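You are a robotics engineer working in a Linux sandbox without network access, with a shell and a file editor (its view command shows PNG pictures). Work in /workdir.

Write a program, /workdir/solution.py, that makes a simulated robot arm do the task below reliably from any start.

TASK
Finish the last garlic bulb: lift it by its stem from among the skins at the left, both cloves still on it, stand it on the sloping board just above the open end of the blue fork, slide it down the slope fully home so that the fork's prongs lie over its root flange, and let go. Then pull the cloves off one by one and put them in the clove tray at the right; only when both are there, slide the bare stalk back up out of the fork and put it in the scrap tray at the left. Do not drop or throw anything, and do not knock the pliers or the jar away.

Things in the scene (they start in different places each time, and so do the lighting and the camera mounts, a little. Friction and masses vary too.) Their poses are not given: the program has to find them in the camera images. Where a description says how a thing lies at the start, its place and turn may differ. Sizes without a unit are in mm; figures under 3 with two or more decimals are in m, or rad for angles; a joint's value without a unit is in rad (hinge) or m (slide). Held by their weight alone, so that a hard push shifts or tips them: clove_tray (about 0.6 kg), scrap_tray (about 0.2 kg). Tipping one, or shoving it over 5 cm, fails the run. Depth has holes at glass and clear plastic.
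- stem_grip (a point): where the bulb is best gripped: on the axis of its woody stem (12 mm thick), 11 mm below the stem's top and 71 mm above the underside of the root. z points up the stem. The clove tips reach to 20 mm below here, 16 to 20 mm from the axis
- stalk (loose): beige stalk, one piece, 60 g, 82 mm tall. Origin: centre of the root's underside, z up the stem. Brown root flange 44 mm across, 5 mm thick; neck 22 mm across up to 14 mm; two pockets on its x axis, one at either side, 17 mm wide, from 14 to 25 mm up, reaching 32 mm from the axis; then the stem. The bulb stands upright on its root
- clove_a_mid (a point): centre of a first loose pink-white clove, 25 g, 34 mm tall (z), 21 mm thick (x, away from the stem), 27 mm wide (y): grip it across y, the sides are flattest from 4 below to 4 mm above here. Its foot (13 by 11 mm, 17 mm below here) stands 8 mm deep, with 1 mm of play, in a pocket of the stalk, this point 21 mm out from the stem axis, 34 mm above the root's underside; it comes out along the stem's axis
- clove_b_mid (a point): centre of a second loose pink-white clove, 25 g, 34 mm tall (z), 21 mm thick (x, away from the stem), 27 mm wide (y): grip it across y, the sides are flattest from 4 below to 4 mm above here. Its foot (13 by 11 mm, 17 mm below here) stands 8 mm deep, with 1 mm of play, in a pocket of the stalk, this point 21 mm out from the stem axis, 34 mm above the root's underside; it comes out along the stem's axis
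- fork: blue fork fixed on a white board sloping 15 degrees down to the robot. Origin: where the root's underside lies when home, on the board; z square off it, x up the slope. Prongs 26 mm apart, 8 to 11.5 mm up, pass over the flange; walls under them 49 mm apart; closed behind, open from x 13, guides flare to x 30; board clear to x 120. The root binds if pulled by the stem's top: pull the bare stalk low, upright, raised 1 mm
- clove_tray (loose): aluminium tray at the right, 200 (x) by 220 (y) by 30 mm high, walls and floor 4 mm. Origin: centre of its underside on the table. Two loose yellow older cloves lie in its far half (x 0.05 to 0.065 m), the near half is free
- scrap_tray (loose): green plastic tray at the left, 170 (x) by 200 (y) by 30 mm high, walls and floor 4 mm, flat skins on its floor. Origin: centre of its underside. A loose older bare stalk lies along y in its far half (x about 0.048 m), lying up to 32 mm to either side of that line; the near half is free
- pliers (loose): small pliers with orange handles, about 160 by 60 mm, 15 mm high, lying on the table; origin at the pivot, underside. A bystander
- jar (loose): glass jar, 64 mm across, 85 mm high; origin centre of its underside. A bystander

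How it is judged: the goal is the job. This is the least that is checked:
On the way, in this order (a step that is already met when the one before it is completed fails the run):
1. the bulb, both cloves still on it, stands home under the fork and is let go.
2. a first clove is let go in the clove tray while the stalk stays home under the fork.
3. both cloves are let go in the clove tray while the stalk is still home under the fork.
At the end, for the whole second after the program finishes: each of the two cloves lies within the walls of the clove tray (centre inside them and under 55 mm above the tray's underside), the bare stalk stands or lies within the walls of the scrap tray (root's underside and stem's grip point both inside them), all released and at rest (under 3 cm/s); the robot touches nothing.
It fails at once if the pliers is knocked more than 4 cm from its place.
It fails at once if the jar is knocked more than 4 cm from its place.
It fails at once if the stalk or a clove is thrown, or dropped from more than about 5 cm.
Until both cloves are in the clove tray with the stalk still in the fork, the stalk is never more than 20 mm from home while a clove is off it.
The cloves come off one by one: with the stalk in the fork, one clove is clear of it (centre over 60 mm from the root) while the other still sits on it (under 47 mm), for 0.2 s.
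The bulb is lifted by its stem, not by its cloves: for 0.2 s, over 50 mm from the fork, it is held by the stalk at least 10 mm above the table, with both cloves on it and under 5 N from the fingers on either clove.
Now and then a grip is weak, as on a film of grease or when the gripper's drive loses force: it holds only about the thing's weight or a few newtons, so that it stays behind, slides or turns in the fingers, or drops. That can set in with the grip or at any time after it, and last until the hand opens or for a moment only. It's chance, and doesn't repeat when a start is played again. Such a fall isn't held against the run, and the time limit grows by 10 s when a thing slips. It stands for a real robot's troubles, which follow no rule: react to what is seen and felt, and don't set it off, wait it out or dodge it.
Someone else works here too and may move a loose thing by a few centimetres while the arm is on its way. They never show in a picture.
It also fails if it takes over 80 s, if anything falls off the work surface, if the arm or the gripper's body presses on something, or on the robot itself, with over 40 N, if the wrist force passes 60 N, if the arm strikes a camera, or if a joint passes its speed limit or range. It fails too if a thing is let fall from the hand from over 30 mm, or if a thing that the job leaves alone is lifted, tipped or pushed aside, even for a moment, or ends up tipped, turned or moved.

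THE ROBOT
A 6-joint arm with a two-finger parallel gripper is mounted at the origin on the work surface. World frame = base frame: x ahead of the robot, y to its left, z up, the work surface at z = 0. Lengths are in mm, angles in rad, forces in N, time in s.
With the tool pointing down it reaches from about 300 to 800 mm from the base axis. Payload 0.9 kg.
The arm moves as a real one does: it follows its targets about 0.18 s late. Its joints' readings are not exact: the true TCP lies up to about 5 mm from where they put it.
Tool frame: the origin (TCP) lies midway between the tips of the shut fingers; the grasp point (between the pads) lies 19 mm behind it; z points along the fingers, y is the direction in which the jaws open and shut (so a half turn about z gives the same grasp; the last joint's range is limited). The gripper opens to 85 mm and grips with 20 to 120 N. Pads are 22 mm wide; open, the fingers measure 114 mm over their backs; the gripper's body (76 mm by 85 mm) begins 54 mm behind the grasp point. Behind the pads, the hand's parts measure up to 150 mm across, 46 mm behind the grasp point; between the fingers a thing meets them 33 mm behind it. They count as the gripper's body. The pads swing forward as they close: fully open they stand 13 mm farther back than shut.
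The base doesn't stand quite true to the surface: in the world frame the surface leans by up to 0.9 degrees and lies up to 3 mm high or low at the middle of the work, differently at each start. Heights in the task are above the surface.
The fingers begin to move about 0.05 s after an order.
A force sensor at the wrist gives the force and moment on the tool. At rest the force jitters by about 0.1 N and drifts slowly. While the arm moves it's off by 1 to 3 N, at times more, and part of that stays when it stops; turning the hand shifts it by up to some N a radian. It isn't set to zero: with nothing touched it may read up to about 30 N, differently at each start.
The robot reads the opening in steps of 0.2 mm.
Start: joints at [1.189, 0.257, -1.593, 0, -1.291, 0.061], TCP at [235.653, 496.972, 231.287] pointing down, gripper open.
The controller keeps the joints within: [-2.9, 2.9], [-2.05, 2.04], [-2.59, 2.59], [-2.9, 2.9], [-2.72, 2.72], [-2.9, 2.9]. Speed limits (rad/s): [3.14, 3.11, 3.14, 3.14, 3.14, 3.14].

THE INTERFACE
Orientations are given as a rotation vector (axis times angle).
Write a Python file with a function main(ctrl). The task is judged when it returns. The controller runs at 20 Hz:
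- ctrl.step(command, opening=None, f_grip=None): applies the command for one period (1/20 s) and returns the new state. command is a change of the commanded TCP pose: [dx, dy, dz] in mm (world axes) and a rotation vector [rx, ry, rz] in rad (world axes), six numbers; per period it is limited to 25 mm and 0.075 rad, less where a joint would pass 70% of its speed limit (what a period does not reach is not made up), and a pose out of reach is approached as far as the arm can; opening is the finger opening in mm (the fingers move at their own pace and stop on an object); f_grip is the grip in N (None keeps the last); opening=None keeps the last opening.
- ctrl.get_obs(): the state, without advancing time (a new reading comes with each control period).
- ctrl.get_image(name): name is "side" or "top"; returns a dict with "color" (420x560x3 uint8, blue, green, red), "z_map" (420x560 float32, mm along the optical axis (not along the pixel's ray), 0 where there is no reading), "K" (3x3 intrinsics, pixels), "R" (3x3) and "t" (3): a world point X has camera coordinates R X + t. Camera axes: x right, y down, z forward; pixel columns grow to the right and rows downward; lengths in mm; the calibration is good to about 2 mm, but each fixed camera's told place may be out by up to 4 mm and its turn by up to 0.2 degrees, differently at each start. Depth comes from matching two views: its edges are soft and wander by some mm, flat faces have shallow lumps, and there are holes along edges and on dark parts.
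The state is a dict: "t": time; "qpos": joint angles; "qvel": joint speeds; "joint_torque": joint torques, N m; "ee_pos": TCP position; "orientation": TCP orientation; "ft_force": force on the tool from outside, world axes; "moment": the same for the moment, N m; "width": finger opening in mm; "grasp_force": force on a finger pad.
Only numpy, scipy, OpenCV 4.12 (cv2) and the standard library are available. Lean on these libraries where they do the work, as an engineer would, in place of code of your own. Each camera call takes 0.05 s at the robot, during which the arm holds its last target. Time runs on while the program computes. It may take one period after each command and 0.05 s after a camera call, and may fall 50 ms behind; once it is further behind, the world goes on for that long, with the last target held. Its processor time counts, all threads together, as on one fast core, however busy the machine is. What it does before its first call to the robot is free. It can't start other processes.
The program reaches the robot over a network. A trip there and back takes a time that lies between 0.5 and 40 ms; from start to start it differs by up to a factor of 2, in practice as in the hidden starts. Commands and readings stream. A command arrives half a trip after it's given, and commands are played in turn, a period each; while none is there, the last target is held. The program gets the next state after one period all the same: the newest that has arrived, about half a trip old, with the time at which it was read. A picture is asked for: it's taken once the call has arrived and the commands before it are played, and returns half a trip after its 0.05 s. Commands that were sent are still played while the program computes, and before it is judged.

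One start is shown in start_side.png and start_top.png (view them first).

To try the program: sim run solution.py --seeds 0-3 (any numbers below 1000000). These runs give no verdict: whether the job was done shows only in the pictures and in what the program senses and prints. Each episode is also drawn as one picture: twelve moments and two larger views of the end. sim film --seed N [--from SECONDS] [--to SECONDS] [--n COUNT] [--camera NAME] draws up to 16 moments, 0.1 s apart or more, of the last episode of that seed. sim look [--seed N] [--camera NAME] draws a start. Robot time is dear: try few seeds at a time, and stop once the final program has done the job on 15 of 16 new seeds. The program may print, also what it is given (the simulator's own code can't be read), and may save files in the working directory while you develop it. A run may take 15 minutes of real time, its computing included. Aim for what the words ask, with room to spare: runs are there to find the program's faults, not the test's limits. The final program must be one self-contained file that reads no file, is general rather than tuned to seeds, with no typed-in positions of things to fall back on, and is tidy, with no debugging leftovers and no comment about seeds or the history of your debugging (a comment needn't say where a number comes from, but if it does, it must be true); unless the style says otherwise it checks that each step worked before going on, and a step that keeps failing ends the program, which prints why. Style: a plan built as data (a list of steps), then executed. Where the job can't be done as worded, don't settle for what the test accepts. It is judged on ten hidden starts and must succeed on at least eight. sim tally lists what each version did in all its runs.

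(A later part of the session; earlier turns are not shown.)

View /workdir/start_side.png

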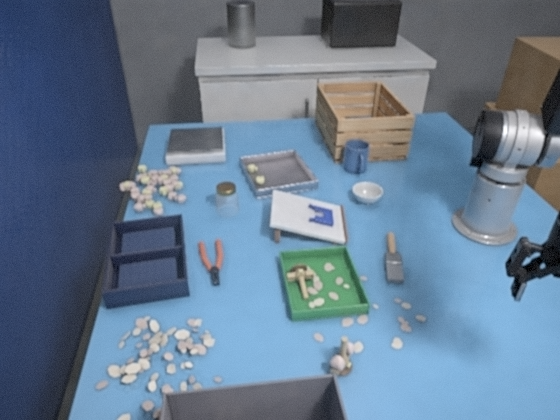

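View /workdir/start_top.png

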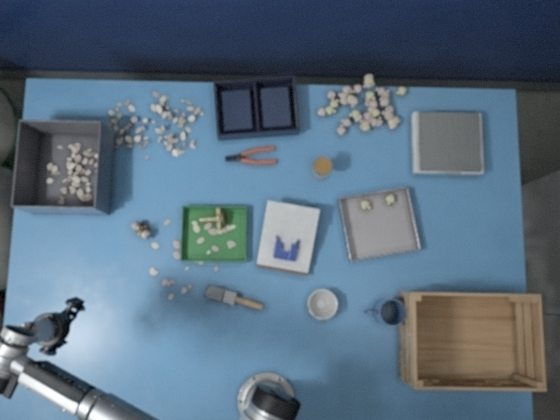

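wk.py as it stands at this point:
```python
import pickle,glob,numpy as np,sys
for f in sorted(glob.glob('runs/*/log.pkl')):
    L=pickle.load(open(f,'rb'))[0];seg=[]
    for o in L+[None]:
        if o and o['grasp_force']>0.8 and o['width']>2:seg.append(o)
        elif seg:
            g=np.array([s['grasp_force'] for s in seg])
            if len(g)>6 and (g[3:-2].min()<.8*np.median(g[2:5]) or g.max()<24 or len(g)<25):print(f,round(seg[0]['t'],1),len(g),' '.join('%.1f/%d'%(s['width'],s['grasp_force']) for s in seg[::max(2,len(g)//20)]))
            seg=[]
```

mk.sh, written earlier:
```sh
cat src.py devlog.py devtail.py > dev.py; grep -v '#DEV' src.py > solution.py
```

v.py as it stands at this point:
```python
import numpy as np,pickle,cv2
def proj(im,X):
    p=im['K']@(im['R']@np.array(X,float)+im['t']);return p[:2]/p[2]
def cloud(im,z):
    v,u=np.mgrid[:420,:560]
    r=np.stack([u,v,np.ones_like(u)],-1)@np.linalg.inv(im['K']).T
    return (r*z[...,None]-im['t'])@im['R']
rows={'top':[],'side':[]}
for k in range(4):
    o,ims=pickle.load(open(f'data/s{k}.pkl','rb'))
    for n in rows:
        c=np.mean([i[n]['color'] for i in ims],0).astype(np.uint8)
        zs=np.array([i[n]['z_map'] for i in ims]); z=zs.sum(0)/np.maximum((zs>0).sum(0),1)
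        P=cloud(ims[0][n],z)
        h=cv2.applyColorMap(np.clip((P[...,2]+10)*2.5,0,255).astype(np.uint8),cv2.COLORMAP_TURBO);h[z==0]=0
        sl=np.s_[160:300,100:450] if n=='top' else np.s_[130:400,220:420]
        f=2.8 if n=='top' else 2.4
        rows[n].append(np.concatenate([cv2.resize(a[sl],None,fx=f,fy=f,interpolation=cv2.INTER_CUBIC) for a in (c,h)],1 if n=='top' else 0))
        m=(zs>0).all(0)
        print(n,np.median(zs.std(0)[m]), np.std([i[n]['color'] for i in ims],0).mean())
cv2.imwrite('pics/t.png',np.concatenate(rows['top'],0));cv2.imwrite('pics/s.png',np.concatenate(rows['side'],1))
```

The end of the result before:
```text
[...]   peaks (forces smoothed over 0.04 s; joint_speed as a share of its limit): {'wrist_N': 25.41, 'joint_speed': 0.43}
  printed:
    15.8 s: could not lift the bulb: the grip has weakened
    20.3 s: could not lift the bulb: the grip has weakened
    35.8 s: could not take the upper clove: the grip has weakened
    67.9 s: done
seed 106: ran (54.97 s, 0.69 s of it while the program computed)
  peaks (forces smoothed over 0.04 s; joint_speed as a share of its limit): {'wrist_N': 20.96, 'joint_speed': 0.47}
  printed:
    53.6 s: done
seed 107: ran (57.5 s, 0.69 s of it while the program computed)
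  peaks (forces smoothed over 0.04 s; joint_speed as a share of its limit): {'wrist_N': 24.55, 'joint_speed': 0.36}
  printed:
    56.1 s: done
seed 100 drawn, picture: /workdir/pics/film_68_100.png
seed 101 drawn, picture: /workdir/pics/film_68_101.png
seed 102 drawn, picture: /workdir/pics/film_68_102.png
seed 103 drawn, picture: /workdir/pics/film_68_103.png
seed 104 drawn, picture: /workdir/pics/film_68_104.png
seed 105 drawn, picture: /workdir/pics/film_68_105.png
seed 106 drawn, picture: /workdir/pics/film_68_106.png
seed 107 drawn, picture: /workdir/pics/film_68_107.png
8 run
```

```bash
cd /workdir; cat > ends.py <<'E'
import cv2,sys,numpy as np
T=[]
for f in sys.argv[1:]:
    a=cv2.imread(f);b=np.vstack([cv2.resize(a[820:1000,110:500],(480,222),interpolation=cv2.INTER_CUBIC),cv2.resize(a[810:1110,780:1080],(480,480),interpolation=cv2.INTER_CUBIC)])
    cv2.putText(b,f.split('_')[-1][:-4],(5,25),0,.9,(0,0,255),2);T.append(b)
while len(T)%4:T.append(b*0)
cv2.imwrite('pics/t.png',np.vstack([np.hstack(T[i:i+4]) for i in range(0,len(T),4)]))
E
python3 ends.py pics/film_68_10*.png; sim run dev.py --seeds 101 | head -30; python3 wk.py | tail -12
```

View /workdir/pics/t.png

```text
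seed 101: ran (56.1 s, 0.73 s of it while the program computed)
  peaks (forces smoothed over 0.04 s; joint_speed as a share of its limit): {'wrist_N': 31.94, 'joint_speed': 0.39}
  printed:
    0.0 fork [ 426.2 -155.    27.3] 2.2 36.5 [ 2.  -3.4  6.8] 1.3
    10.6 calib [-4.8  0.8  3.2] [-5.   4.2 -3.9] [-4.7  2.7  1. ]
    10.6 clove tray [ 499.1 -393.1   -3.1] -4.0 169.7
    10.6 scrap tray [563.2 318.9  -7.2] 0.0 161.9
    10.6 cand [555.4 142.9  -6.1] [-1.5 -0.1 -0. ] 5.2 0.025
    13.0 relook [-1.  -0.3 -0. ] 1.0 0.025
    14.6 grasp 10.0 58.5 [-1.4  2.  11.8]
    17.7 held [  0.   -0.  -56.1] 0.5 0.018
    19.6 lowered -1.0
    23.0 slide 66 -4.2 -0.5 0.5 [6.3 0.7 0.8]
    23.0 release 10.0 58.5
    24.4 stalk [-1.7 -0.5 -0. ] -8.8 0.018 [1, -1]
    25.4 stalk [-1.7 -0.5  0. ] -9.7 0.018 [1, -1]
    27.1 grasp 25.5 28.9 [-2.4  0.5  8.9]
    30.1 clove tray [ 499.1 -397.1   -3.1] -4.0 100.9
    31.2 release 25.3 29.5
    33.9 pink 72 [ 451.5 -437.7    0.4] 18.0 False False
    33.9 pink 17 [ 192.9 -406.2   -8. ] 45.1 False False
    34.4 stalk [-2.1 -0.5  0. ] -10.1 0.017 [-1]
    36.0 grasp 25.5 29.2 [-1.9  0.5  3.1]
    39.1 clove tray [ 499.1 -393.1   -3.1] -4.0 113.5
    40.3 release 25.3 29.5
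    42.7 pink 76 [ 457.4 -349.9   -0.1] 19.2 False False
    42.7 pink 76 [ 451.6 -437.2    0.4] 20.9 False False
    42.7 pink 12 [ 192.9 -405.4   -8. ] 43.0 False False
    43.2 stalk [-1.7 -0.5  0. ] 0.0 0.021 []
    44.8 grasp 10.4 58.4 [-3.7 -1.2 10.2]
runs/11850/log.pkl 19.2 13 10.0/58 9.8/58 9.8/58 11.6/8 11.6/7 11.6/5 11.0/6
runs/15018/log.pkl 14.0 14 10.8/28 10.0/58 10.0/58 11.0/20 11.2/17 11.2/17 11.2/17
runs/1941/log.pkl 44.3 26 11.4/9 10.4/58 10.4/58 11.8/4 11.8/2 11.8/2 11.8/2 11.8/2 11.8/2 11.8/2 11.8/2 11.8/2 11.8/2
runs/23492/log.pkl 27.7 91 25.3/29 25.3/29 25.3/29 25.3/29 25.3/29 25.3/29 25.3/29 25.3/29 25.3/29 25.3/29 25.3/29 25.3/29 25.3/29 26.3/3 26.3/3 26.3/3 26.3/3 26.3/3 26.3/3 26.3/3 26.3/3 26.3/3 26.3/3
runs/23492/log.pkl 46.5 146 11.6/10 10.4/58 10.4/58 10.4/58 10.4/58 10.4/58 10.4/58 11.8/5 10.4/58 10.4/58 10.4/58 10.4/58 10.4/58 10.4/58 10.4/58 10.4/58 10.4/58 10.4/58 10.4/58 10.4/58 10.4/58
runs/23961/log.pkl 26.9 87 25.5/28 25.5/28 25.5/29 25.5/29 25.5/29 25.5/29 25.5/29 25.5/29 25.5/29 25.5/29 25.5/29 25.5/29 25.5/29 25.1/32 26.1/7 26.1/7 26.1/7 26.1/7 26.1/7 26.1/7 26.1/7 26.1/7
runs/3484/log.pkl 26.1 21 25.3/29 25.3/29 25.3/29 25.3/29 25.3/29 25.3/29 25.3/29 25.3/29 25.3/29 25.3/29 25.3/29
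runs/3606/log.pkl 43.0 151 11.6/10 10.4/58 10.4/58 10.4/58 10.8/42 11.0/29 11.0/29 11.0/29 11.0/29 11.0/29 11.0/29 11.0/29 11.0/29 11.0/29 11.0/29 11.0/29 11.0/29 11.0/29 11.0/29 11.0/29 11.0/29 11.0/29
runs/4158/log.pkl 15.4 167 10.8/28 9.8/58 9.8/58 9.8/58 9.8/58 9.8/58 9.8/58 9.8/58 9.6/58 9.6/58 9.6/58 9.6/58 9.6/58 9.6/58 9.6/58 9.6/58 9.6/58 9.6/58 9.6/58 9.6/58 9.6/58
runs/4158/log.pkl 27.6 21 25.3/29 25.3/29 25.3/29 25.3/29 25.3/29 25.3/29 25.3/29 25.3/29 25.3/29 25.3/29 25.3/29
runs/9248/log.pkl 41.5 11 25.3/29 25.3/29 25.5/24 26.3/1 26.3/0 26.3/0
```

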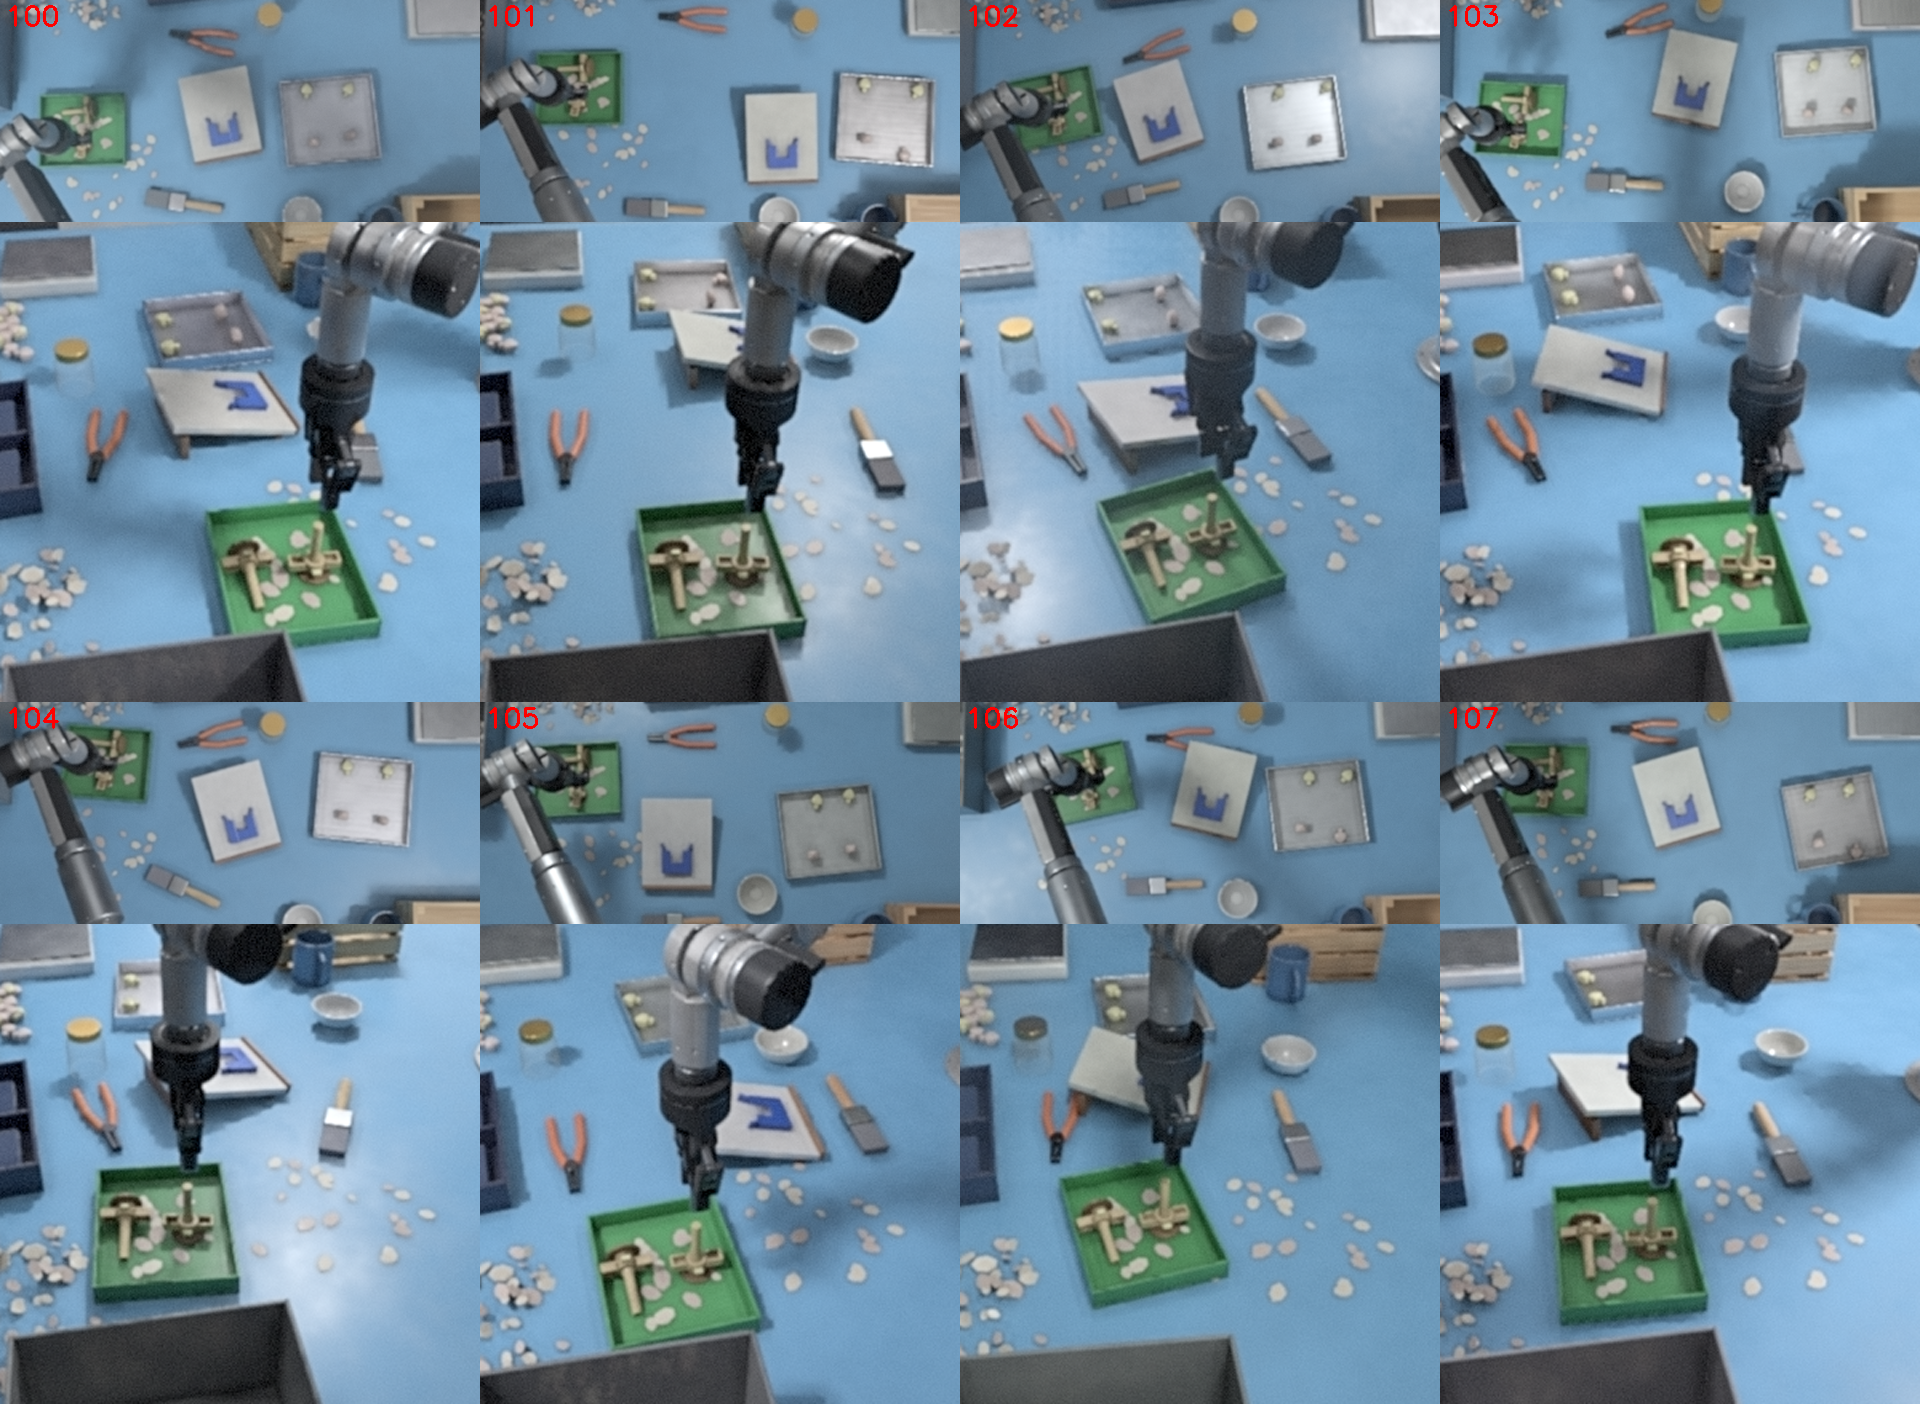

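```bash
cd /workdir; sim run solution.py --seeds 108-115 | tee out.txt; python3 ends.py $(grep -o 'pics/film.*png' out.txt)
```

View /workdir/pics/t.png

```text
seed 108: ran (57.13 s, 0.74 s of it while the program computed)
  peaks (forces smoothed over 0.04 s; joint_speed as a share of its limit): {'wrist_N': 26.1, 'joint_speed': 0.37}
  printed:
    55.7 s: done
seed 109: ran (54.77 s, 0.75 s of it while the program computed)
  peaks (forces smoothed over 0.04 s; joint_speed as a share of its limit): {'wrist_N': 27.73, 'joint_speed': 0.34}
  printed:
    53.4 s: done
seed 110: ran (54.73 s, 0.69 s of it while the program computed)
  peaks (forces smoothed over 0.04 s; joint_speed as a share of its limit): {'wrist_N': 25.61, 'joint_speed': 0.35}
  printed:
    53.3 s: done
seed 111: ran (60.28 s, 0.7 s of it while the program computed)
  peaks (forces smoothed over 0.04 s; joint_speed as a share of its limit): {'wrist_N': 25.58, 'joint_speed': 0.49}
  printed:
    26.4 s: could not take the upper clove: the grip has weakened
    58.9 s: done
seed 112: ran (56.71 s, 0.65 s of it while the program computed)
  peaks (forces smoothed over 0.04 s; joint_speed as a share of its limit): {'wrist_N': 29.6, 'joint_speed': 0.5}
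  printed:
    55.3 s: done
seed 113: ran (69.33 s, 0.67 s of it while the program computed)
  peaks (forces smoothed over 0.04 s; joint_speed as a share of its limit): {'wrist_N': 22.79, 'joint_speed': 0.32}
  printed:
    15.3 s: could not lift the bulb: the grip has weakened
    17.4 s: could not grip the stem: the bulb has been moved
    24.7 s: could not lift the bulb: the grip has weakened
    67.9 s: done
seed 114: ran (56.6 s, 0.67 s of it while the program computed)
  peaks (forces smoothed over 0.04 s; joint_speed as a share of its limit): {'wrist_N': 35.83, 'joint_speed': 0.42}
  printed:
    55.2 s: done
seed 115: ran (23.45 s, 0.37 s of it while the program computed)
  peaks (forces smoothed over 0.04 s; joint_speed as a share of its limit): {'wrist_N': 23.83, 'joint_speed': 0.39}
  printed:
    12.4 s: could not find the bulb: no upright bulb is to be seen
    16.0 s: could not find the bulb: no upright bulb is to be seen
    19.0 s: could not find the bulb: no upright bulb is to be seen
    21.9 s: could not find the bulb: no upright bulb is to be seen
    Giving up: 'find the bulb' keeps failing.
seed 108 drawn, picture: /workdir/pics/film_77_108.png
seed 109 drawn, picture: /workdir/pics/film_77_109.png
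seed 110 drawn, picture: /workdir/pics/film_77_110.png
seed 111 drawn, picture: /workdir/pics/film_77_111.png
seed 112 drawn, picture: /workdir/pics/film_77_112.png
seed 113 drawn, picture: /workdir/pics/film_77_113.png
seed 114 drawn, picture: /workdir/pics/film_77_114.png
seed 115 drawn, picture: /workdir/pics/film_77_115.png
8 run
```

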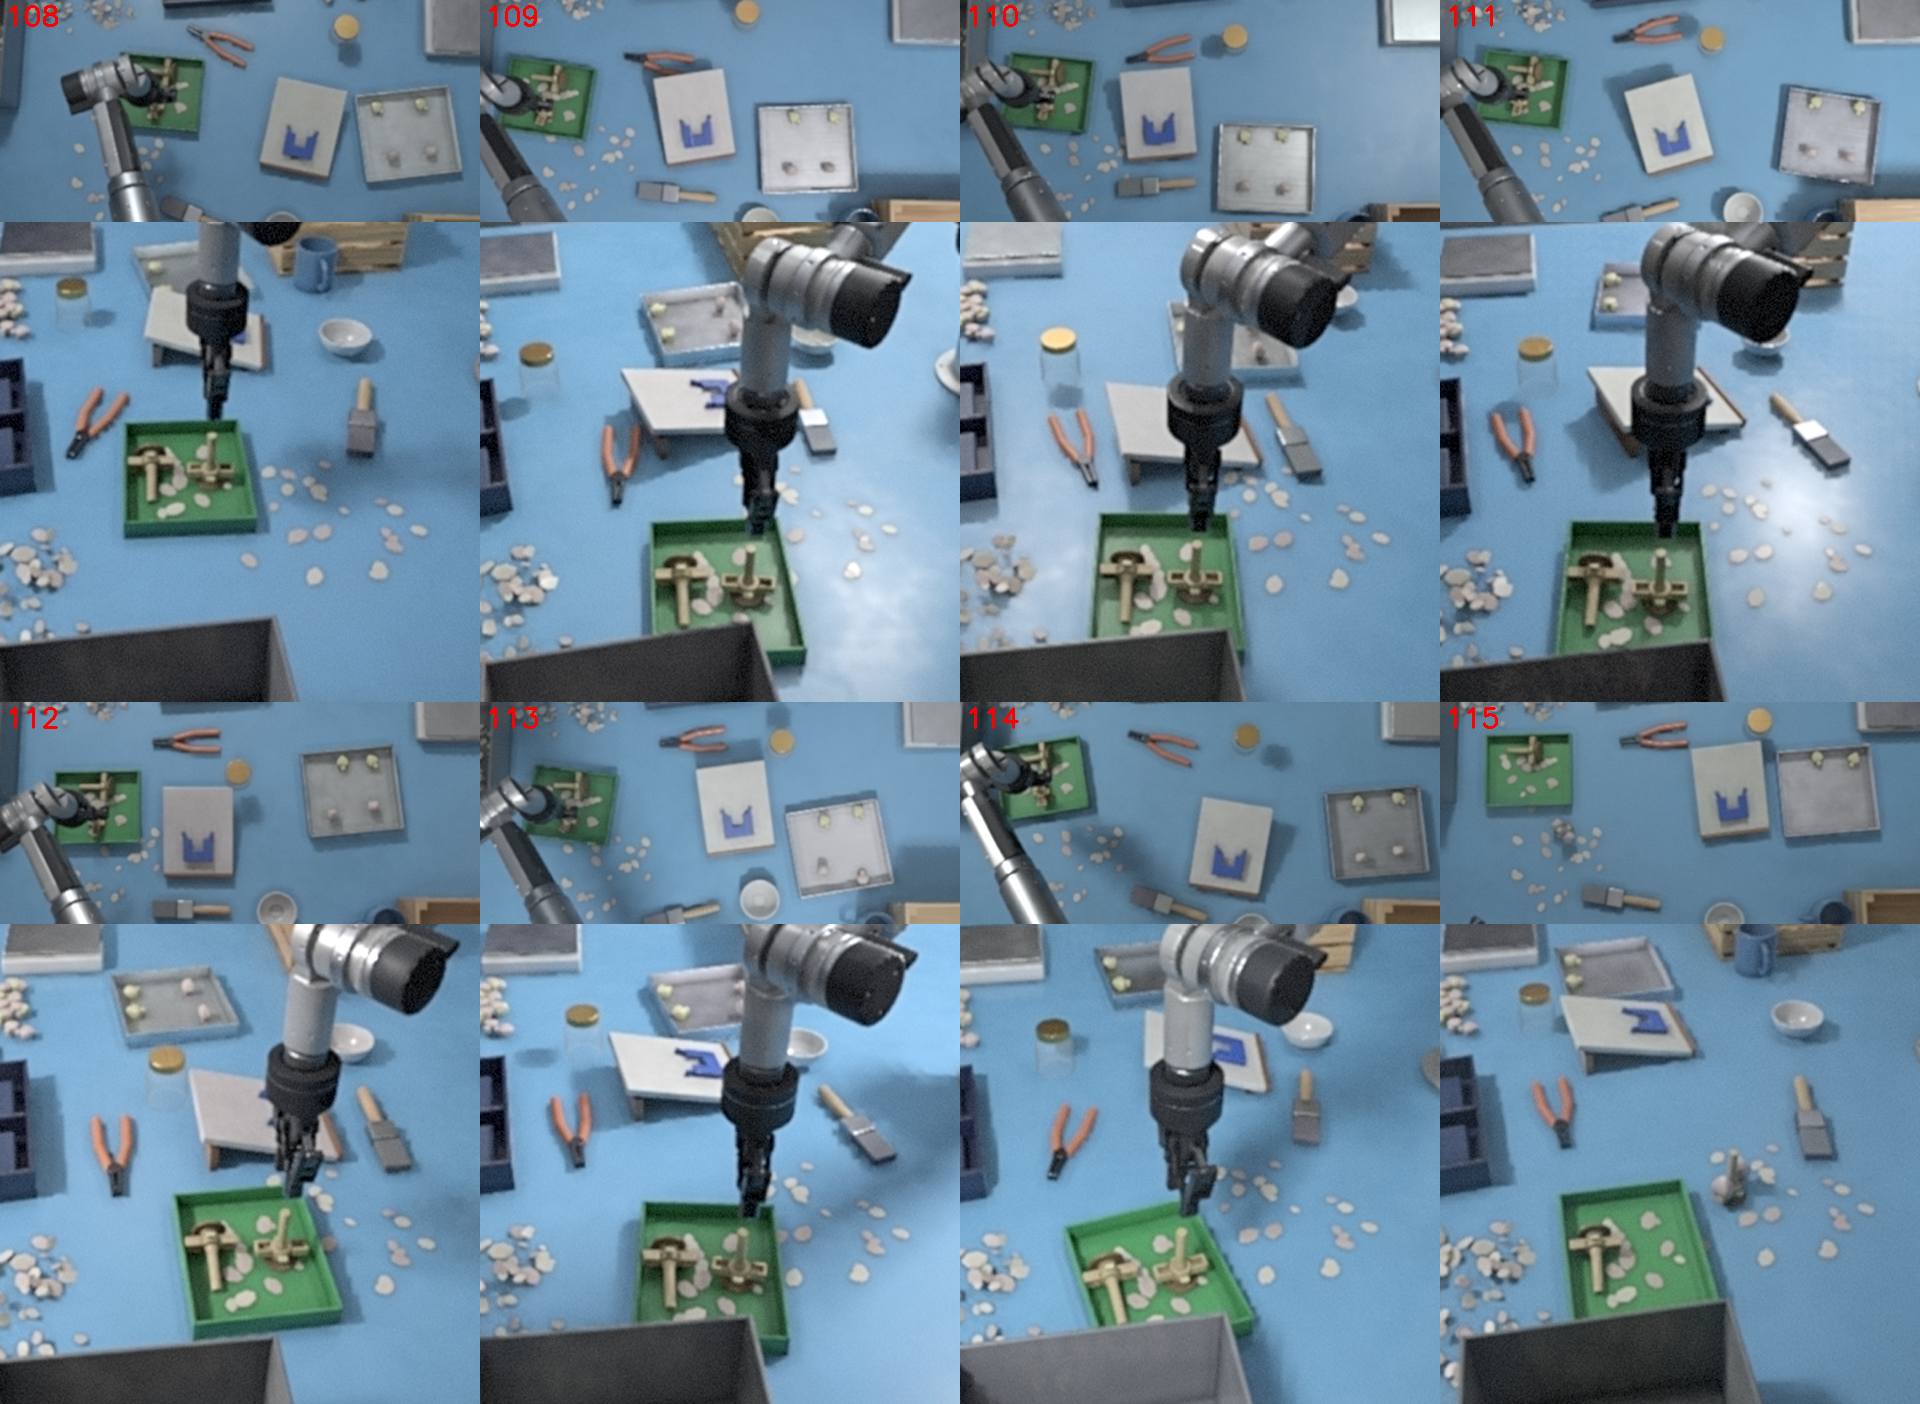

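```bash
cd /workdir && cat src.py && cat t6.py cap.py rp.py mk.sh; cat order.txt; ls starts
```

```text
"""Finish a garlic bulb: seat it in the fork, pull off its two cloves, and scrap the stalk.

The fork is found in the pictures and then felt with the fingertips, which ties both cameras to the
arm. Things are located by matching simple models to the colours seen. PLAN, at the end, lists the steps.
Lengths are in mm, angles in rad, forces in N.
"""
from collections import Counter, namedtuple

import cv2
import numpy as np
from scipy import ndimage, optimize
from scipy.spatial.transform import Rotation as Rot

cv2.setNumThreads(1)


class StepFailed(Exception):
    """A step's check did not pass."""


class WeakGrip(StepFailed):
    """The pads have lost much of their force on the thing held."""


# ---------------------------------------------------------------- geometry and models

Z = np.array([0., 0., 1.])


class Frame:
    """A rigid pose: origin p and rotation R."""

    def __init__(self, p, R):
        self.p, self.R = np.array(p, float), R

    def __call__(self, points):
        return self.R.apply(points) + self.p

    @property
    def up(self):
        return self.R.apply(Z)

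    def local(self, points):
        return self.R.inv().apply(np.asarray(points) - self.p)

    def moved(self, x=0, y=0, z=0, yaw=0, pitch=0, roll=0):
        """This pose shifted along, and then turned about, its own axes."""
        return Frame(self([x, y, z]), self.R * Rot.from_euler("ZYX", [yaw, pitch, roll]))

    def yaw_of(self, other):
        x, y, _ = (self.R.inv() * other.R).apply([1, 0, 0])
        return np.arctan2(y, x)

    def facing(self, other):
        """This pose, or its half turn about z, whichever points more nearly the other's way."""
        return self if abs(self.yaw_of(other)) <= np.pi / 2 else self.moved(yaw=np.pi)


def box(x, y, z):
    return np.array([(a, b, c) for a in x for b in y for c in z], float)


def rings(*sections):
    """Points on level ellipses, each given as (centre x, z, x radius, y radius)."""
    a = np.linspace(0, 2 * np.pi, 16, endpoint=False)
    return np.vstack([np.c_[x + rx * np.cos(a), ry * np.sin(a), np.full(16, z)] for x, z, rx, ry in sections])


# A model is a list of convex parts, each a kind of surface and the points of its hull.
BROWN, BEIGE, PINK = range(3)
CHROMA = np.array([(.09, .11), (.03, .065), (.035, 0)])
BRIGHTEST = np.array([220, 520, 780])  # blue + green + red, where the board has 540
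ROOT = [(BROWN, rings((0, 0, 22, 22), (0, 5, 22, 22))), (BEIGE, rings((0, 5, 11, 11), (0, 14, 11, 11)))]
POCKETS = [(BEIGE, box((-32, 32), (-8.5, 8.5), (14, 25)))]
STEM = [(BEIGE, rings((0, 25, 6, 6), (0, 52, 6, 6))), (BEIGE, rings((0, 52, 6, 6), (0, 82, 6, 6)))]
CLOVE = rings((21, 25, 8, 9), (21, 30, 10.5, 13.5), (21, 38, 10.5, 13.5), (19.5, 45, 6.5, 8), (18, 51, 2, 2))
CLOVES = [(PINK, CLOVE), (PINK, CLOVE * (-1, 1, 1))]
STALK = ROOT + POCKETS + STEM
BULB = STALK + CLOVES

SIDES, TOP, GUIDES = range(3)
GUIDE = np.array([(x, y, z) for x, y in [(13, 24.5), (30, 32), (29, 35), (12, 27.5)] for z in (0, 13)])
FORK = [(GUIDES, GUIDE), (GUIDES, GUIDE * (1, -1, 1)),
        (SIDES, box((-36.5, -23), (-32.5, 32.5), (0, 11.5))),
        (SIDES, box((-36.5, -13), (-32.5, 32.5), (8, 11.5))),
        *[(SIDES, box((-36.5, 13), (24.5 * s, 32.5 * s), (0, 11.5))) for s in (-1, 1)],
        *[(SIDES, box((-36.5, 13), (13 * s, 32.5 * s), (8, 11.5))) for s in (-1, 1)],
        (TOP, box((-36.5, -13), (-32.5, 32.5), (11.5,))),
        *[(TOP, box((-36.5, 13), (13 * s, 32.5 * s), (11.5,))) for s in (-1, 1)]]
BOARD = box((-65, 133), (-79, 79), (0,))
SLOPE = np.radians(15)
TRAY_SIZE = {"clove tray": np.array([200, 220]), "scrap tray": np.array([170, 200])}
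TRAY_WALL = 4


# ---------------------------------------------------------------- vision

MAX_MISFIT = .06         # the colour error up to which a model counts as seen
MAX_BOARD_MISFIT = .034  # the same against the white board, which differs less from the stalk


class View:
    """The mean of some pictures from one camera, with its place corrected and its colours balanced."""

    def __init__(self, shots, shift=0, white=1):
        self.K, self.R = shots[0]["K"], shots[0]["R"]
        self.eye = shift - self.R.T @ shots[0]["t"]
        self.colour = np.mean([s["color"] for s in shots], 0, dtype=np.float32) / np.float32(white)
        depths = np.array([s["z_map"] for s in shots])
        self.depth = depths.sum(0) / np.maximum((depths > 0).sum(0), 1)

    def chroma(self, window=np.s_[:, :]):
        """Redness and yellowness, whatever the brightness."""
        b, g, r = cv2.split(self.colour[window])
        return np.dstack([r - g, g - b]) / (b + g + r + 15)[..., None]

    def project(self, points):
        q = (np.asarray(points) - self.eye) @ (self.K @ self.R).T
        return q[..., :2] / q[..., 2:]

    def rays(self, u, v):
        return np.stack([u, v, np.ones_like(u)], -1) @ (np.linalg.inv(self.K).T @ self.R)

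    def under(self, mask, plane, height):
        """The frame on a plane beneath a patch of pixels that shows something at the given height."""
        ray = self.rays(*ndimage.center_of_mass(mask)[::-1])
        point = self.eye + ray * (height - plane.local(self.eye)[2]) / (ray @ plane.up)
        return Frame(point - height * plane.up, plane.R)

    def heights(self, plane):
        v, u = np.indices(self.depth.shape)
        heights = plane.local(self.eye)[2] + self.rays(u, v) @ plane.up * self.depth
        return np.where(self.depth > 0, heights, np.nan)

    def points(self, mask):
        v, u = np.nonzero(mask & (self.depth > 0))
        return self.eye + self.rays(u, v) * self.depth[v, u, None]

    def window(self, points, margin):
        uv = self.project(points)
        size = np.array(self.depth.shape[::-1])
        u0, v0 = np.clip(uv.min(0) - margin, 0, size - 8).astype(int)
        u1, v1 = np.clip(uv.max(0) + margin + 1, 8, size).astype(int)
        return np.s_[v0:v1, u0:u1]

    def outline(self, points):
        mask = np.zeros(self.depth.shape, np.uint8)
        return cv2.fillConvexPoly(mask, cv2.convexHull(np.int32(np.round(self.project(points)))), 1) > 0

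    def render(self, parts, pose, window, blur, by_distance=True):
        """How much of each pixel in the window each of a model's three kinds of surface covers."""
        rows, cols = window
        height, width, fine = rows.stop - rows.start, cols.stop - cols.start, 4
        canvas = np.zeros((height * fine, width * fine, 3), np.uint8)
        placed = [(kind, pose(points)) for kind, points in parts]
        if by_distance:
            placed.sort(key=lambda part: -np.linalg.norm(part[1].mean(0) - self.eye))
        for kind, points in placed:
            uv = (self.project(points) - (cols.start, rows.start) + .5) * fine - .5
            hull = cv2.convexHull(np.int32(np.round(uv * 16)))
            cv2.fillConvexPoly(canvas, hull, (255 * np.eye(3)[kind]).tolist(), shift=4)
        cover = cv2.resize(canvas, (width, height), interpolation=cv2.INTER_AREA)
        return cv2.GaussianBlur(cover.astype(np.float32) / 255, (0, 0), blur)


def patches(mask, smallest, largest):
    """The connected pieces of a mask whose areas lie in a range."""
    labels = ndimage.label(mask)[0]
    areas = np.bincount(labels.ravel())
    return [labels == k for k in range(1, len(areas)) if smallest <= areas[k] <= largest]


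def solve(residual, steps, **options):
    """Least squares from zero, with finite differences wide enough to see past the pixel grid."""
    steps = np.array(steps, float)
    offset = 3 * steps  # the solver's first stride is as long as its start vector

    def jacobian(x):
        return np.array([residual(x - offset + d) - residual(x - offset - d) for d in np.diag(steps)]).T / (2 * steps)

    return optimize.least_squares(lambda x: residual(x - offset), offset, jacobian, x_scale=steps,
                                  max_nfev=12, ftol=2e-3, **options).x - offset


def find_table(view):
    """The plane of the blue surface, as a frame over the world's origin."""
    red, yellow = cv2.split(view.chroma())
    blue = (red < -.05) & (yellow < -.03) & (yellow > -.13)
    blue[::2] = blue[:, ::2] = False
    points = view.points(blue)
    points = points[(np.abs(points[:, 2]) < 35) & (np.linalg.norm(points[:, :2], axis=1) < 900)]
    basis = np.c_[points[:, :2], np.ones(len(points))]
    plane = np.zeros(3)
    for tolerance in (35, 15, 8, 6):
        near = np.abs(basis @ plane - points[:, 2]) < tolerance
        plane = np.linalg.lstsq(basis[near], points[near, 2], rcond=None)[0]
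    return Frame([0, 0, plane[2]], Rot.align_vectors([[-plane[0], -plane[1], 1]], [Z])[0])


def is_deep_blue(red, yellow):
    """Unlike the table's blue, the fork's lacks green; that holds also where glare pales it."""
    return (.9 * red - yellow > .045) & (yellow < -.05)


def find_fork(top, table):
    """The pose of the deep blue patch that is ringed by white, and the colour of that white."""
    red, yellow = cv2.split(top.chroma())
    white = (np.abs(red) < .04) & (np.abs(yellow) < .045)
    found = [(patch, cv2.dilate(np.uint8(patch), np.ones((17, 17))) > cv2.dilate(np.uint8(patch), np.ones((7, 7))))
             for patch in patches(is_deep_blue(red, yellow), 100, 900)]
    found = [(patch, ring) for patch, ring in found if white[ring].mean() > .6]
    if not found:
        raise StepFailed("the fork is not to be seen")
    patch, ring = max(found, key=lambda pair: white[pair[1]].mean())
    centre = table.local(top.points(patch)).mean(0)
    board = table.local(top.points(white))
    board = board[(np.linalg.norm(board[:, :2] - centre[:2] - (25, 0), axis=1) < 70) & (board[:, 2] > 15)]
    rise = np.linalg.lstsq(np.c_[board[:, :2], np.ones(len(board))], board[:, 2], rcond=None)[0]
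    pose = table.moved(*centre, yaw=np.arctan2(rise[1], rise[0]), pitch=-SLOPE)
    for _ in range(2):
        pose = fit_fork(top, pose.moved(z=np.median(pose.local(table(board))[:, 2])), table)
    return pose, top.colour[ring & white].mean(0)


def fit_fork(view, guess, table):
    """Slide and turn the fork's model on the board until it matches the blue in the picture."""
    corners = np.vstack([points for _, points in FORK])
    nearby = view.outline(guess(box((-65, 60), (-60, 60), (0, 12))))
    found = patches(nearby & is_deep_blue(*cv2.split(view.chroma())), 100, 1200)
    if not found:
        raise StepFailed("the fork is not to be seen")
    guess = view.under(max(found, key=np.sum), guess, 10).moved(x=14)
    window = view.window(guess(corners), 6)
    near = view.render(FORK, guess, window, 2.1, False).sum(2) > .04
    b, g, r = cv2.split(view.colour[window])
    blueness = (b - (g + r) / 2)[near]

    def pose(x):
        return Frame(guess([x[0], x[1], 0]), Rot.from_rotvec(table.up * x[2]) * guess.R)

    def residual(x):
        basis = np.c_[view.render(FORK, pose(x), window, 2.1, False)[near], np.ones(len(blueness))]
        return blueness - basis @ np.linalg.lstsq(basis, blueness, rcond=1e-3)[0]

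    return pose(solve(residual, (1, 1, .03), loss="soft_l1", f_scale=4))


def is_green(red, yellow):
    return (red < -.05) & (yellow > .02)


def find_tray(top, table, name):
    """Match a tray's outline to its colour and its rim on a map of the table; the arm may hide part of it."""
    cell = 4
    grid = np.moveaxis(np.mgrid[:175, :325], 0, -1) * cell + (200, -650)
    uv = top.project(table(np.c_[grid.reshape(-1, 2), np.full(grid.size // 2, 24)]))
    uv = np.float32(uv.reshape(grid.shape))
    red, yellow = cv2.split(cv2.remap(top.chroma(), uv, None, cv2.INTER_LINEAR))
    height = cv2.remap(np.float32(np.nan_to_num(top.heights(table))), uv, None, cv2.INTER_NEAREST)
    height = cv2.medianBlur(height, 3)
    shown = ~ndimage.binary_dilation(height > 100, iterations=6) & (height < 36)
    match = is_green(red, yellow) if name == "scrap tray" else (np.abs(red) < .028) & (np.abs(yellow) < .04)
    tray = np.float32(match & shown)
    bare = np.float32((red < -.028) & (yellow < -.012) & shown)
    ridge = np.float32(np.clip(cv2.morphologyEx(height, cv2.MORPH_TOPHAT, np.ones((9, 9))) / 12, 0, 1) * shown)
    best_score, best = .55, None
    for yaw in np.radians(np.arange(-32, 33, 4)):
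        corners = cv2.boxPoints(((44, 44), TRAY_SIZE[name][::-1] / cell - 1, -np.degrees(yaw)))
        shape = cv2.fillConvexPoly(np.zeros((89, 89), np.float32), np.int32(np.round(corners * 8)), 1, shift=3)
        band = shape - cv2.erode(shape, np.ones((11, 11)))
        ring = cv2.dilate(shape, np.ones((11, 11))) - shape
        rim = cv2.morphologyEx(shape, cv2.MORPH_GRADIENT, np.ones((3, 3)))
        inner = band + .2 * shape
        score = (cv2.filter2D(tray, -1, (inner - ring) / inner.sum())
                 + cv2.filter2D(bare, -1, .5 * (ring - band) / ring.sum())
                 + cv2.filter2D(ridge, -1, .6 * rim / rim.sum()))
        _, peak, _, (col, row) = cv2.minMaxLoc(score)
        if peak > best_score:
            best_score, best = peak, table.moved(*grid[row, col], yaw=yaw)
    if best is None:
        raise StepFailed(f"the {name} is not to be seen")
    log(name, best.p, np.degrees(table.yaw_of(best)), best_score*100)  #DEV
    return best


def backdrop(view, table, fork):
    """The colours to expect behind the bulb: those seen, but plain table at the left, where the bulb stands."""
    chroma = view.chroma()
    v, u = np.indices(view.depth.shape)
    rays = view.rays(u, v)
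    on_table = view.eye + rays * (-table.local(view.eye)[2] / np.minimum(rays @ table.up, -.01))[..., None]
    left = (on_table - fork.p) @ fork.R.apply([0, 1, 0]) > BOARD[-1, 1]
    keep = cv2.dilate(np.uint8(view.outline(fork(BOARD))), np.ones((9, 9)))
    keep |= cv2.morphologyEx(np.uint8(is_green(*cv2.split(chroma))), cv2.MORPH_CLOSE, np.ones((21, 21)))
    blue = np.median(chroma[view.window(fork(box((-200, 200), (-400, 400), (0,))), 0)], (0, 1))
    return np.where((left & (keep == 0))[..., None], blue, chroma)


class Matcher:
    """Compares a model of the bulb or the stalk with the colours seen around some guesses of its pose."""

    def __init__(self, parts, views, backdrops, guesses):
        self.parts, self.guesses, self.patches = parts, guesses, []
        around = np.vstack([guess(points) for guess in guesses for _, points in parts])
        for view, behind in zip(views, backdrops):
            window = view.window(around, 6)
            light = view.colour[window].sum(2, keepdims=True) + 15
            self.patches.append((view, window, light, view.chroma(window) * light, behind[window]))

    def errors(self, pose):
        """The cameras smear colour more than brightness, so bright parts tint their neighbours."""
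        for view, window, light, seen, behind in self.patches:
            cover = view.render(self.parts, pose, window, .8)
            total = cover.sum(2, keepdims=True)
            expected = (cover * np.minimum(light, BRIGHTEST)) @ CHROMA + (1 - total) * light * behind
            yield (seen - cv2.GaussianBlur(expected, (0, 0), 1.8)) / light.mean(), total[..., 0] > .4
< truncated lines 317-783 >
...f.bulb], ("x", "y", "yaw"))
        log("relook", self.bulb.local(now.p), np.degrees(self.bulb.yaw_of(now)), misfit)  #DEV
        if np.linalg.norm(now.p - self.bulb.p) > 5 or misfit > MAX_MISFIT:
            raise StepFailed("the bulb has been moved")
        root = Frame(scene.ground(self.bulb.p).p, self.bulb.R)
        arm.move(root.moved(z=STEM_GRIP), speed=140, limit=10)
        arm.grasp(STEM_WIDTHS, 60)
        self.hang = root.local(arm.pose.p)[2]

    def lift_bulb(self):
        """Lift the bulb, unless it stands in the fork already; if the grip weakens, put it straight back."""
        arm = self.arm
        self.lead = 0
        if self.scene.in_fork(self.bulb):
            arm.move(Frame(arm.target.p, self.scene.fork.R))
            return
        start = arm.target
        try:
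            arm.move(start.moved(z=34), speed=70, wary=40, settle=False)
        except WeakGrip:
            arm.move(start, speed=40, limit=10)
            arm.release(44)
            raise

    def stand_bulb(self):
        """Stand the bulb on the board above the fork's open end, allowing for how it has shifted in the fingers.

        It is not let go there, for it could run down the slope by itself and shed a clove.
        """
        arm, scene = self.arm, self.scene
        if scene.in_fork(self.bulb):
            return
        entry = scene.fork.moved(ENTRY)
        self.go(entry.moved(z=STEM_GRIP + 26), speed=300)
        hand = arm.pose
        guesses = [hand.moved(pitch=pitch).moved(z=-self.hang) for pitch in (0, -.2, .2)]
        seen, _ = scene.match_from_side(ROOT + POCKETS + STEM[:1] + CLOVES, guesses, ("x", "z", "pitch"))
        pitch = np.clip((hand.R.inv() * seen.R).as_rotvec()[1], -.25, .25)
        log("held", hand.local(seen.p), np.degrees(pitch), _)  #DEV
        turned, loose = abs(pitch) > .1, arm.grip_is_weak
        if turned and not loose:
            arm.move(arm.target.moved(pitch=-pitch))
        self.lead = np.clip(seen.local(hand.p)[0], -8, 8)
        self.hang = arm.lower(entry, self.hang)
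        if turned and loose:  # only the flange's edge is down; the board turns it flat in the loose fingers
            flat = max(self.hang - 22 * abs(pitch) - 1, STEM_GRIP - 4)
            arm.move(entry.moved(z=flat), speed=12, limit=15)
            self.hang = entry.local(arm.pose.p)[2]

    def slide_home(self):
        """Slide the bulb down until the fork stops it, let go, and see that it stands home."""
        arm, scene = self.arm, self.scene
        x, self.lateral = arm.slide(scene.fork, min(self.lead, 0) - 8, 0, self.hang + RAISE)
        if x - self.lead > 12:
            arm.slide(scene.fork, ENTRY - 8, self.lateral, self.hang + RAISE)
            arm.grip = 25  # looser, so that it can right itself
            self.hang = arm.lower(scene.fork, self.hang)
            raise StepFailed("the root jams short of home")
        arm.release(40)
        arm.move(Frame(arm.target.p + 65 * scene.fork.up, arm.target.R), speed=220)
        self.stalk, cloves = scene.stalk_in_fork(scene.view("side"), self.lateral)
        if self.stalk is None or scene.fork.local(self.stalk.p)[0] > HOME_TOLERANCE:
            raise StepFailed("the bulb does not stand home")
        if len(cloves) < 2:
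            print("A clove seems to have come off by itself; it will be looked for.")

    def clove_grip(self, way, raised=0):
        """The hand on the upper (1) or lower (-1) clove, leaning so that its knuckles miss the stem.

        On the lower clove it leans less and stands farther out, as the elbow can be near its limit there.
        """
        x, lean = (21.5, 10) if way > 0 else (-24, -4)
        return self.stalk.moved(x, z=34 + raised, pitch=np.radians(lean)).moved(z=-10)

    def take_clove(self, way, count):
        """Pull a clove off along the stem or, if it has fallen, pick it up where it lies."""
        arm, scene = self.arm, self.scene
        arm.opening, self.clove_was_left_in_tray = 46, False
        self.go(self.clove_grip(way, 95))
        stalk, cloves = scene.stalk_in_fork(scene.view("side"), self.lateral)
        if stalk is None:
            raise StepFailed("the stalk is not in the fork")
        self.stalk = stalk
        if way in cloves:
            arm.move(self.clove_grip(way), speed=150, limit=10)
            arm.grasp(CLOVE_WIDTHS, 30)
            try:
                arm.move(self.clove_grip(way, 15), speed=40, limit=20, wary=4, settle=False)
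            except StepFailed:
                arm.release(46)  # its foot is still in the pocket
                raise
            arm.move(self.clove_grip(way, 72), speed=200, settle=False)
            return
        top, _ = self.look_around()
        scene.tray("clove tray", top)
        in_tray, strays = scene.sort_cloves(top)
        if in_tray >= count or not strays and scene.in_tray("clove tray", self.last_mishap, 15):
            self.clove_was_left_in_tray = True
            return
        if not strays:
            raise StepFailed("the clove is not to be seen")
        stray = min(strays, key=lambda clove: np.linalg.norm(clove.p - self.last_mishap))
        self.pick_up(scene.clearest_grip(top, stray.moved(z=LYING_GRIP)), 54, FALLEN_CLOVE_WIDTHS, 30)

    def pick_up(self, grip, opening, widths, force):
        """Pick up something that lies on the table or the board."""
        arm = self.arm
        arm.opening = opening
        self.go(grip.moved(z=45))
        arm.move(grip, speed=45, limit=6)
        arm.grasp(widths, force)
        arm.move(grip.moved(z=45), speed=120, settle=False)

    def go_over(self, name, x, y, height, yaw=0):
        """Go over a spot on a tray's floor, and look again from there in case the tray has been moved."""
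        scene = self.scene
        spot = scene.trays[name].moved(x, y, TRAY_WALL, yaw)
        self.go(spot.moved(z=height), speed=360)
        now = scene.tray(name).moved(x, y, TRAY_WALL, yaw)
        if np.linalg.norm(now.p - spot.p) < 9:
            return spot
        self.arm.move(now.moved(z=height), speed=200)
        return now

    def place_clove(self, y):
        """Let the clove go just over the floor of the clove tray's free half."""
        arm = self.arm
        if not arm.held_width:
            return
        spot = self.go_over("clove tray", -48, y, 60)
        sunk = np.clip(4 * (arm.held_width - arm.state["width"]), 0, 10)  # a clove tapers towards its tip
        arm.move(spot.moved(z=12 + sunk), speed=110, limit=8)
        arm.release(arm.held_width + 16)
        self.clove_was_left_in_tray = True
        arm.move(spot.moved(z=60), speed=220, settle=False)

    def count_cloves(self, count):
        """From over the fork, see that the cloves lie in their tray.

        Cloves that touch look like one, so one that was felt in the hand until over the tray also counts,
        as long as none is seen elsewhere.
        """
        scene = self.scene
        self.go(self.clove_grip(-1, 95) if count == 1 else self.stalk.moved(z=120))
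        in_tray, strays = scene.sort_cloves(scene.view("top", 2))
        if in_tray < count and (strays or not self.clove_was_left_in_tray):
            raise StepFailed("the clove is not in its tray")

    def take_stalk(self):
        """Grip the bare stalk low and slide it up out of the fork or, if it has fallen, pick it up."""
        arm, scene = self.arm, self.scene
        arm.opening = 36
        stalk = None
        if self.stalk and scene.in_fork(self.stalk):
            self.go(self.stalk.moved(z=120))
            stalk, _ = scene.stalk_in_fork(scene.view("side"), self.lateral)
        if stalk is None:
            self.stalk = None
            stalk = scene.find_stalk(self.look_around())
        self.stalk = stalk
        self.stalk_is_scrapped = scene.in_scrap_tray(stalk)
        if self.stalk_is_scrapped:
            return
        ground = scene.ground(stalk([0, 0, 20]))
        if stalk.up @ ground.up < .7:
            x, y, _ = ground.R.inv().apply(stalk.up)
            grip = ground.moved(*ground.local(stalk([0, 0, 42]))[:2], LYING_GRIP, np.arctan2(y, x))
            self.hang = None
            self.pick_up(grip.facing(scene.table), 40, STEM_WIDTHS, 60)
            return
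        stalk = Frame(scene.ground(stalk.p).p, stalk.R).facing(scene.fork)
        if np.linalg.norm(arm.target.p - stalk([0, 0, 120])) > 15:
            self.go(stalk.moved(z=120))
        self.stalk = None  # if the grip misses, it has to be searched for
        arm.move(stalk.moved(z=LOW_GRIP), speed=150, limit=10)
        arm.grasp(STEM_WIDTHS, 60)
        self.stalk = stalk
        self.hang = stalk.local(arm.pose.p)[2]
        if scene.in_fork(stalk) and scene.fork.local(stalk.p)[0] < ENTRY - 12:
            x, _ = arm.slide(scene.fork, ENTRY - 8, self.lateral, self.hang + RAISE)
            if x < ENTRY - 12 or arm.grip_is_weak:
                arm.slide(scene.fork, 0, self.lateral, self.hang + RAISE)
                arm.release(36)
                raise StepFailed("the root binds in the fork, or the grip has weakened")
        arm.move(arm.target.moved(z=50), speed=160, settle=False)

    def place_stalk(self):
        """Put the stalk down in the scrap tray's free half, standing or lying as it is held."""
        arm = self.arm
        if self.stalk_is_scrapped:
            return
        self.stalk = None
        if self.hang:
            spot = self.go_over("scrap tray", -33, 0, self.hang + 48)
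            arm.lower(spot, self.hang)
        else:
            spot = self.go_over("scrap tray", -33, 0, 60, np.pi / 2)
            arm.lower(spot, LYING_GRIP)
        arm.release(38)
        arm.move(spot.moved(z=125), speed=220)

    def check_stalk(self):
        """See that the stalk stands where it was put or, failing that, that it lies inside the tray."""
        scene = self.scene
        if not self.stalk_is_scrapped:
            stalk, misfit = scene.match_from_side(STALK, [self.arm.target.moved(z=-125)], ("x", "y", "yaw"))
            log("final", self.arm.target.local(stalk.p), misfit)  #DEV
            if not self.hang or misfit > MAX_MISFIT:
                stalk = scene.find_stalk(self.look_around())
            if not scene.in_scrap_tray(stalk):
                raise StepFailed("the stalk is not inside its tray")


# ---------------------------------------------------------------- the plan

# After a failure the plan resumes at `fallback`; while something is still held, the failed step is tried again.
Step = namedtuple("Step", "name action arguments fallback")
PLAN = [
    Step("survey the table", Job.survey, (), "survey the table"),
    Step("feel for the fork", Job.feel_fork, (), "feel for the fork"),
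    Step("find the bulb", Job.find_bulb, (), "find the bulb"),
    Step("grip the stem", Job.grip_stem, (), "find the bulb"),
    Step("lift the bulb", Job.lift_bulb, (), "grip the stem"),
    Step("stand the bulb on the board", Job.stand_bulb, (), "find the bulb"),
    Step("slide the bulb home", Job.slide_home, (), "find the bulb"),
    Step("take the upper clove", Job.take_clove, (1, 1), "take the upper clove"),
    Step("put the upper clove in its tray", Job.place_clove, (-46,), "take the upper clove"),
    Step("see one clove in the tray", Job.count_cloves, (1,), "take the upper clove"),
    Step("take the lower clove", Job.take_clove, (-1, 2), "take the lower clove"),
    Step("put the lower clove in its tray", Job.place_clove, (46,), "take the lower clove"),
    Step("see both cloves in the tray", Job.count_cloves, (2,), "take the lower clove"),
    Step("take the stalk", Job.take_stalk, (), "take the stalk"),
    Step("put the stalk in the scrap tray", Job.place_stalk, (), "take the stalk"),
    Step("see the stalk in its tray", Job.check_stalk, (), "take the stalk"),
]
MAX_FAILURES = 4


def main(ctrl):
    job = Job(ctrl)
    global J; J = job  #DEV
    names = [step.name for step in PLAN]
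    failures = Counter()
    index = 0
    while index < len(PLAN):
        step = PLAN[index]
        try:
            step.action(job, *step.arguments)
            index += 1
        except StepFailed as failure:
            print(f"{job.arm.state['t']:.1f} s: could not {step.name}: {failure}")
            failures[step.name] += 1
            if failures[step.name] >= MAX_FAILURES:
                print(f"Giving up: '{step.name}' keeps failing.")
                return
            if not job.arm.held_width:
                job.back_off()
                index = names.index(step.fallback)
    print(f"{job.arm.state['t']:.1f} s: done")
exec(open('rp.py').read())
T=[]
for k,d in enumerate(open('order.txt').read().split()):
    print('--',k+4,d)
    try:
        c=Fake(d);S=Scene(c);S.survey();S.register(S.fork);c.L=c.L[1:];c.i=0;b=S.find_bulb()
    except StepFailed as e:print('FAIL',e);continue
    v=S.first_top;a=cv2.resize(v.colour.clip(0,255).astype(np.uint8),None,fx=2,fy=2)
    def dr(P):cv2.polylines(a,[cv2.convexHull(np.int32((v.project(P)+.5)*2))],True,(0,0,255))
    for n,t in S.trays.items():x,y=TRAY_SIZE[n]/2;dr(t(box((-x,x),(-y,y),(30,))))
    dr(S.fork(BOARD));dr(b(POCKETS[0][1]))
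    T.append(cv2.resize(a[320:640,190:930],None,fx=.66,fy=.66,interpolation=cv2.INTER_AREA))
while len(T)%4:T.append(T[0]*0)
cv2.imwrite('pics/t.png',np.vstack([np.hstack(T[i:i+4]) for i in range(0,len(T),4)]))
import pickle,os
def main(ctrl):
    L=[(n,None,ctrl.get_image(n)) for n in['top']*3+['side']*2]
    d='starts/%d'%(abs(L[0][2]['t'][0])*1000);os.makedirs(d,exist_ok=True);print(d)
    for k,l in enumerate(L):pickle.dump(l,open(f'{d}/{k:03d}.pkl','wb'))
import pickle,glob,sys
exec(open('src.py').read());TRACE=[]
np.set_printoptions(suppress=True,linewidth=200)
QUIET=False
def log(*a):
    if not QUIET:print(*[x if isinstance(x,(str,bool,np.bool_)) else np.round(x,3 if np.abs(x).max()<.1 else 1) for x in a])
class Fake:
    def __init__(s,d):
        s.L=[pickle.load(open(f,'rb')) for f in sorted(glob.glob(d+'/0*.pkl'))];s.i=0
        for l in s.L:l[2]['z_map']=l[2]['z_map'].astype(np.float32)
    def get_image(s,n):
        s.i+=1;assert s.L[s.i-1][0]==n;return s.L[s.i-1][2]
def load(d,shift=None):
    c=Fake(d);S=Scene(c);S.survey()
    if shift is None:shift=pickle.load(open(d+'/shift.pkl','rb'))['top']
    f=S.seen_fork['top'];S.register(Frame(f.p+shift,f.R));return c,S
def at(c,S,t,n='side'):
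    l=min((l for l in c.L if l[1] and l[0]==n),key=lambda l:abs(l[1]['t']-t))
    return View([l[2]],S.shift[n],S.white),Frame(l[1]['ee_pos'],Rot.from_rotvec(l[1]['orientation'])*FLIP)
cat src.py devlog.py devtail.py > dev.py; grep -v '#DEV' src.py > solution.py
starts/11861 starts/11850 starts/32855 starts/15018 starts/43107 starts/1941 starts/40184 starts/2388 starts/23492 starts/5998 starts/32829 starts/6039 starts/7117 starts/3606 starts/13026 starts/23961 starts/32736 starts/16187 starts/3484 starts/27291
11850
11861
13026
15018
16187
1941
23492
2388
23961
27291
32736
32829
32855
3484
3606
40184
43107
5998
6039
7117
```

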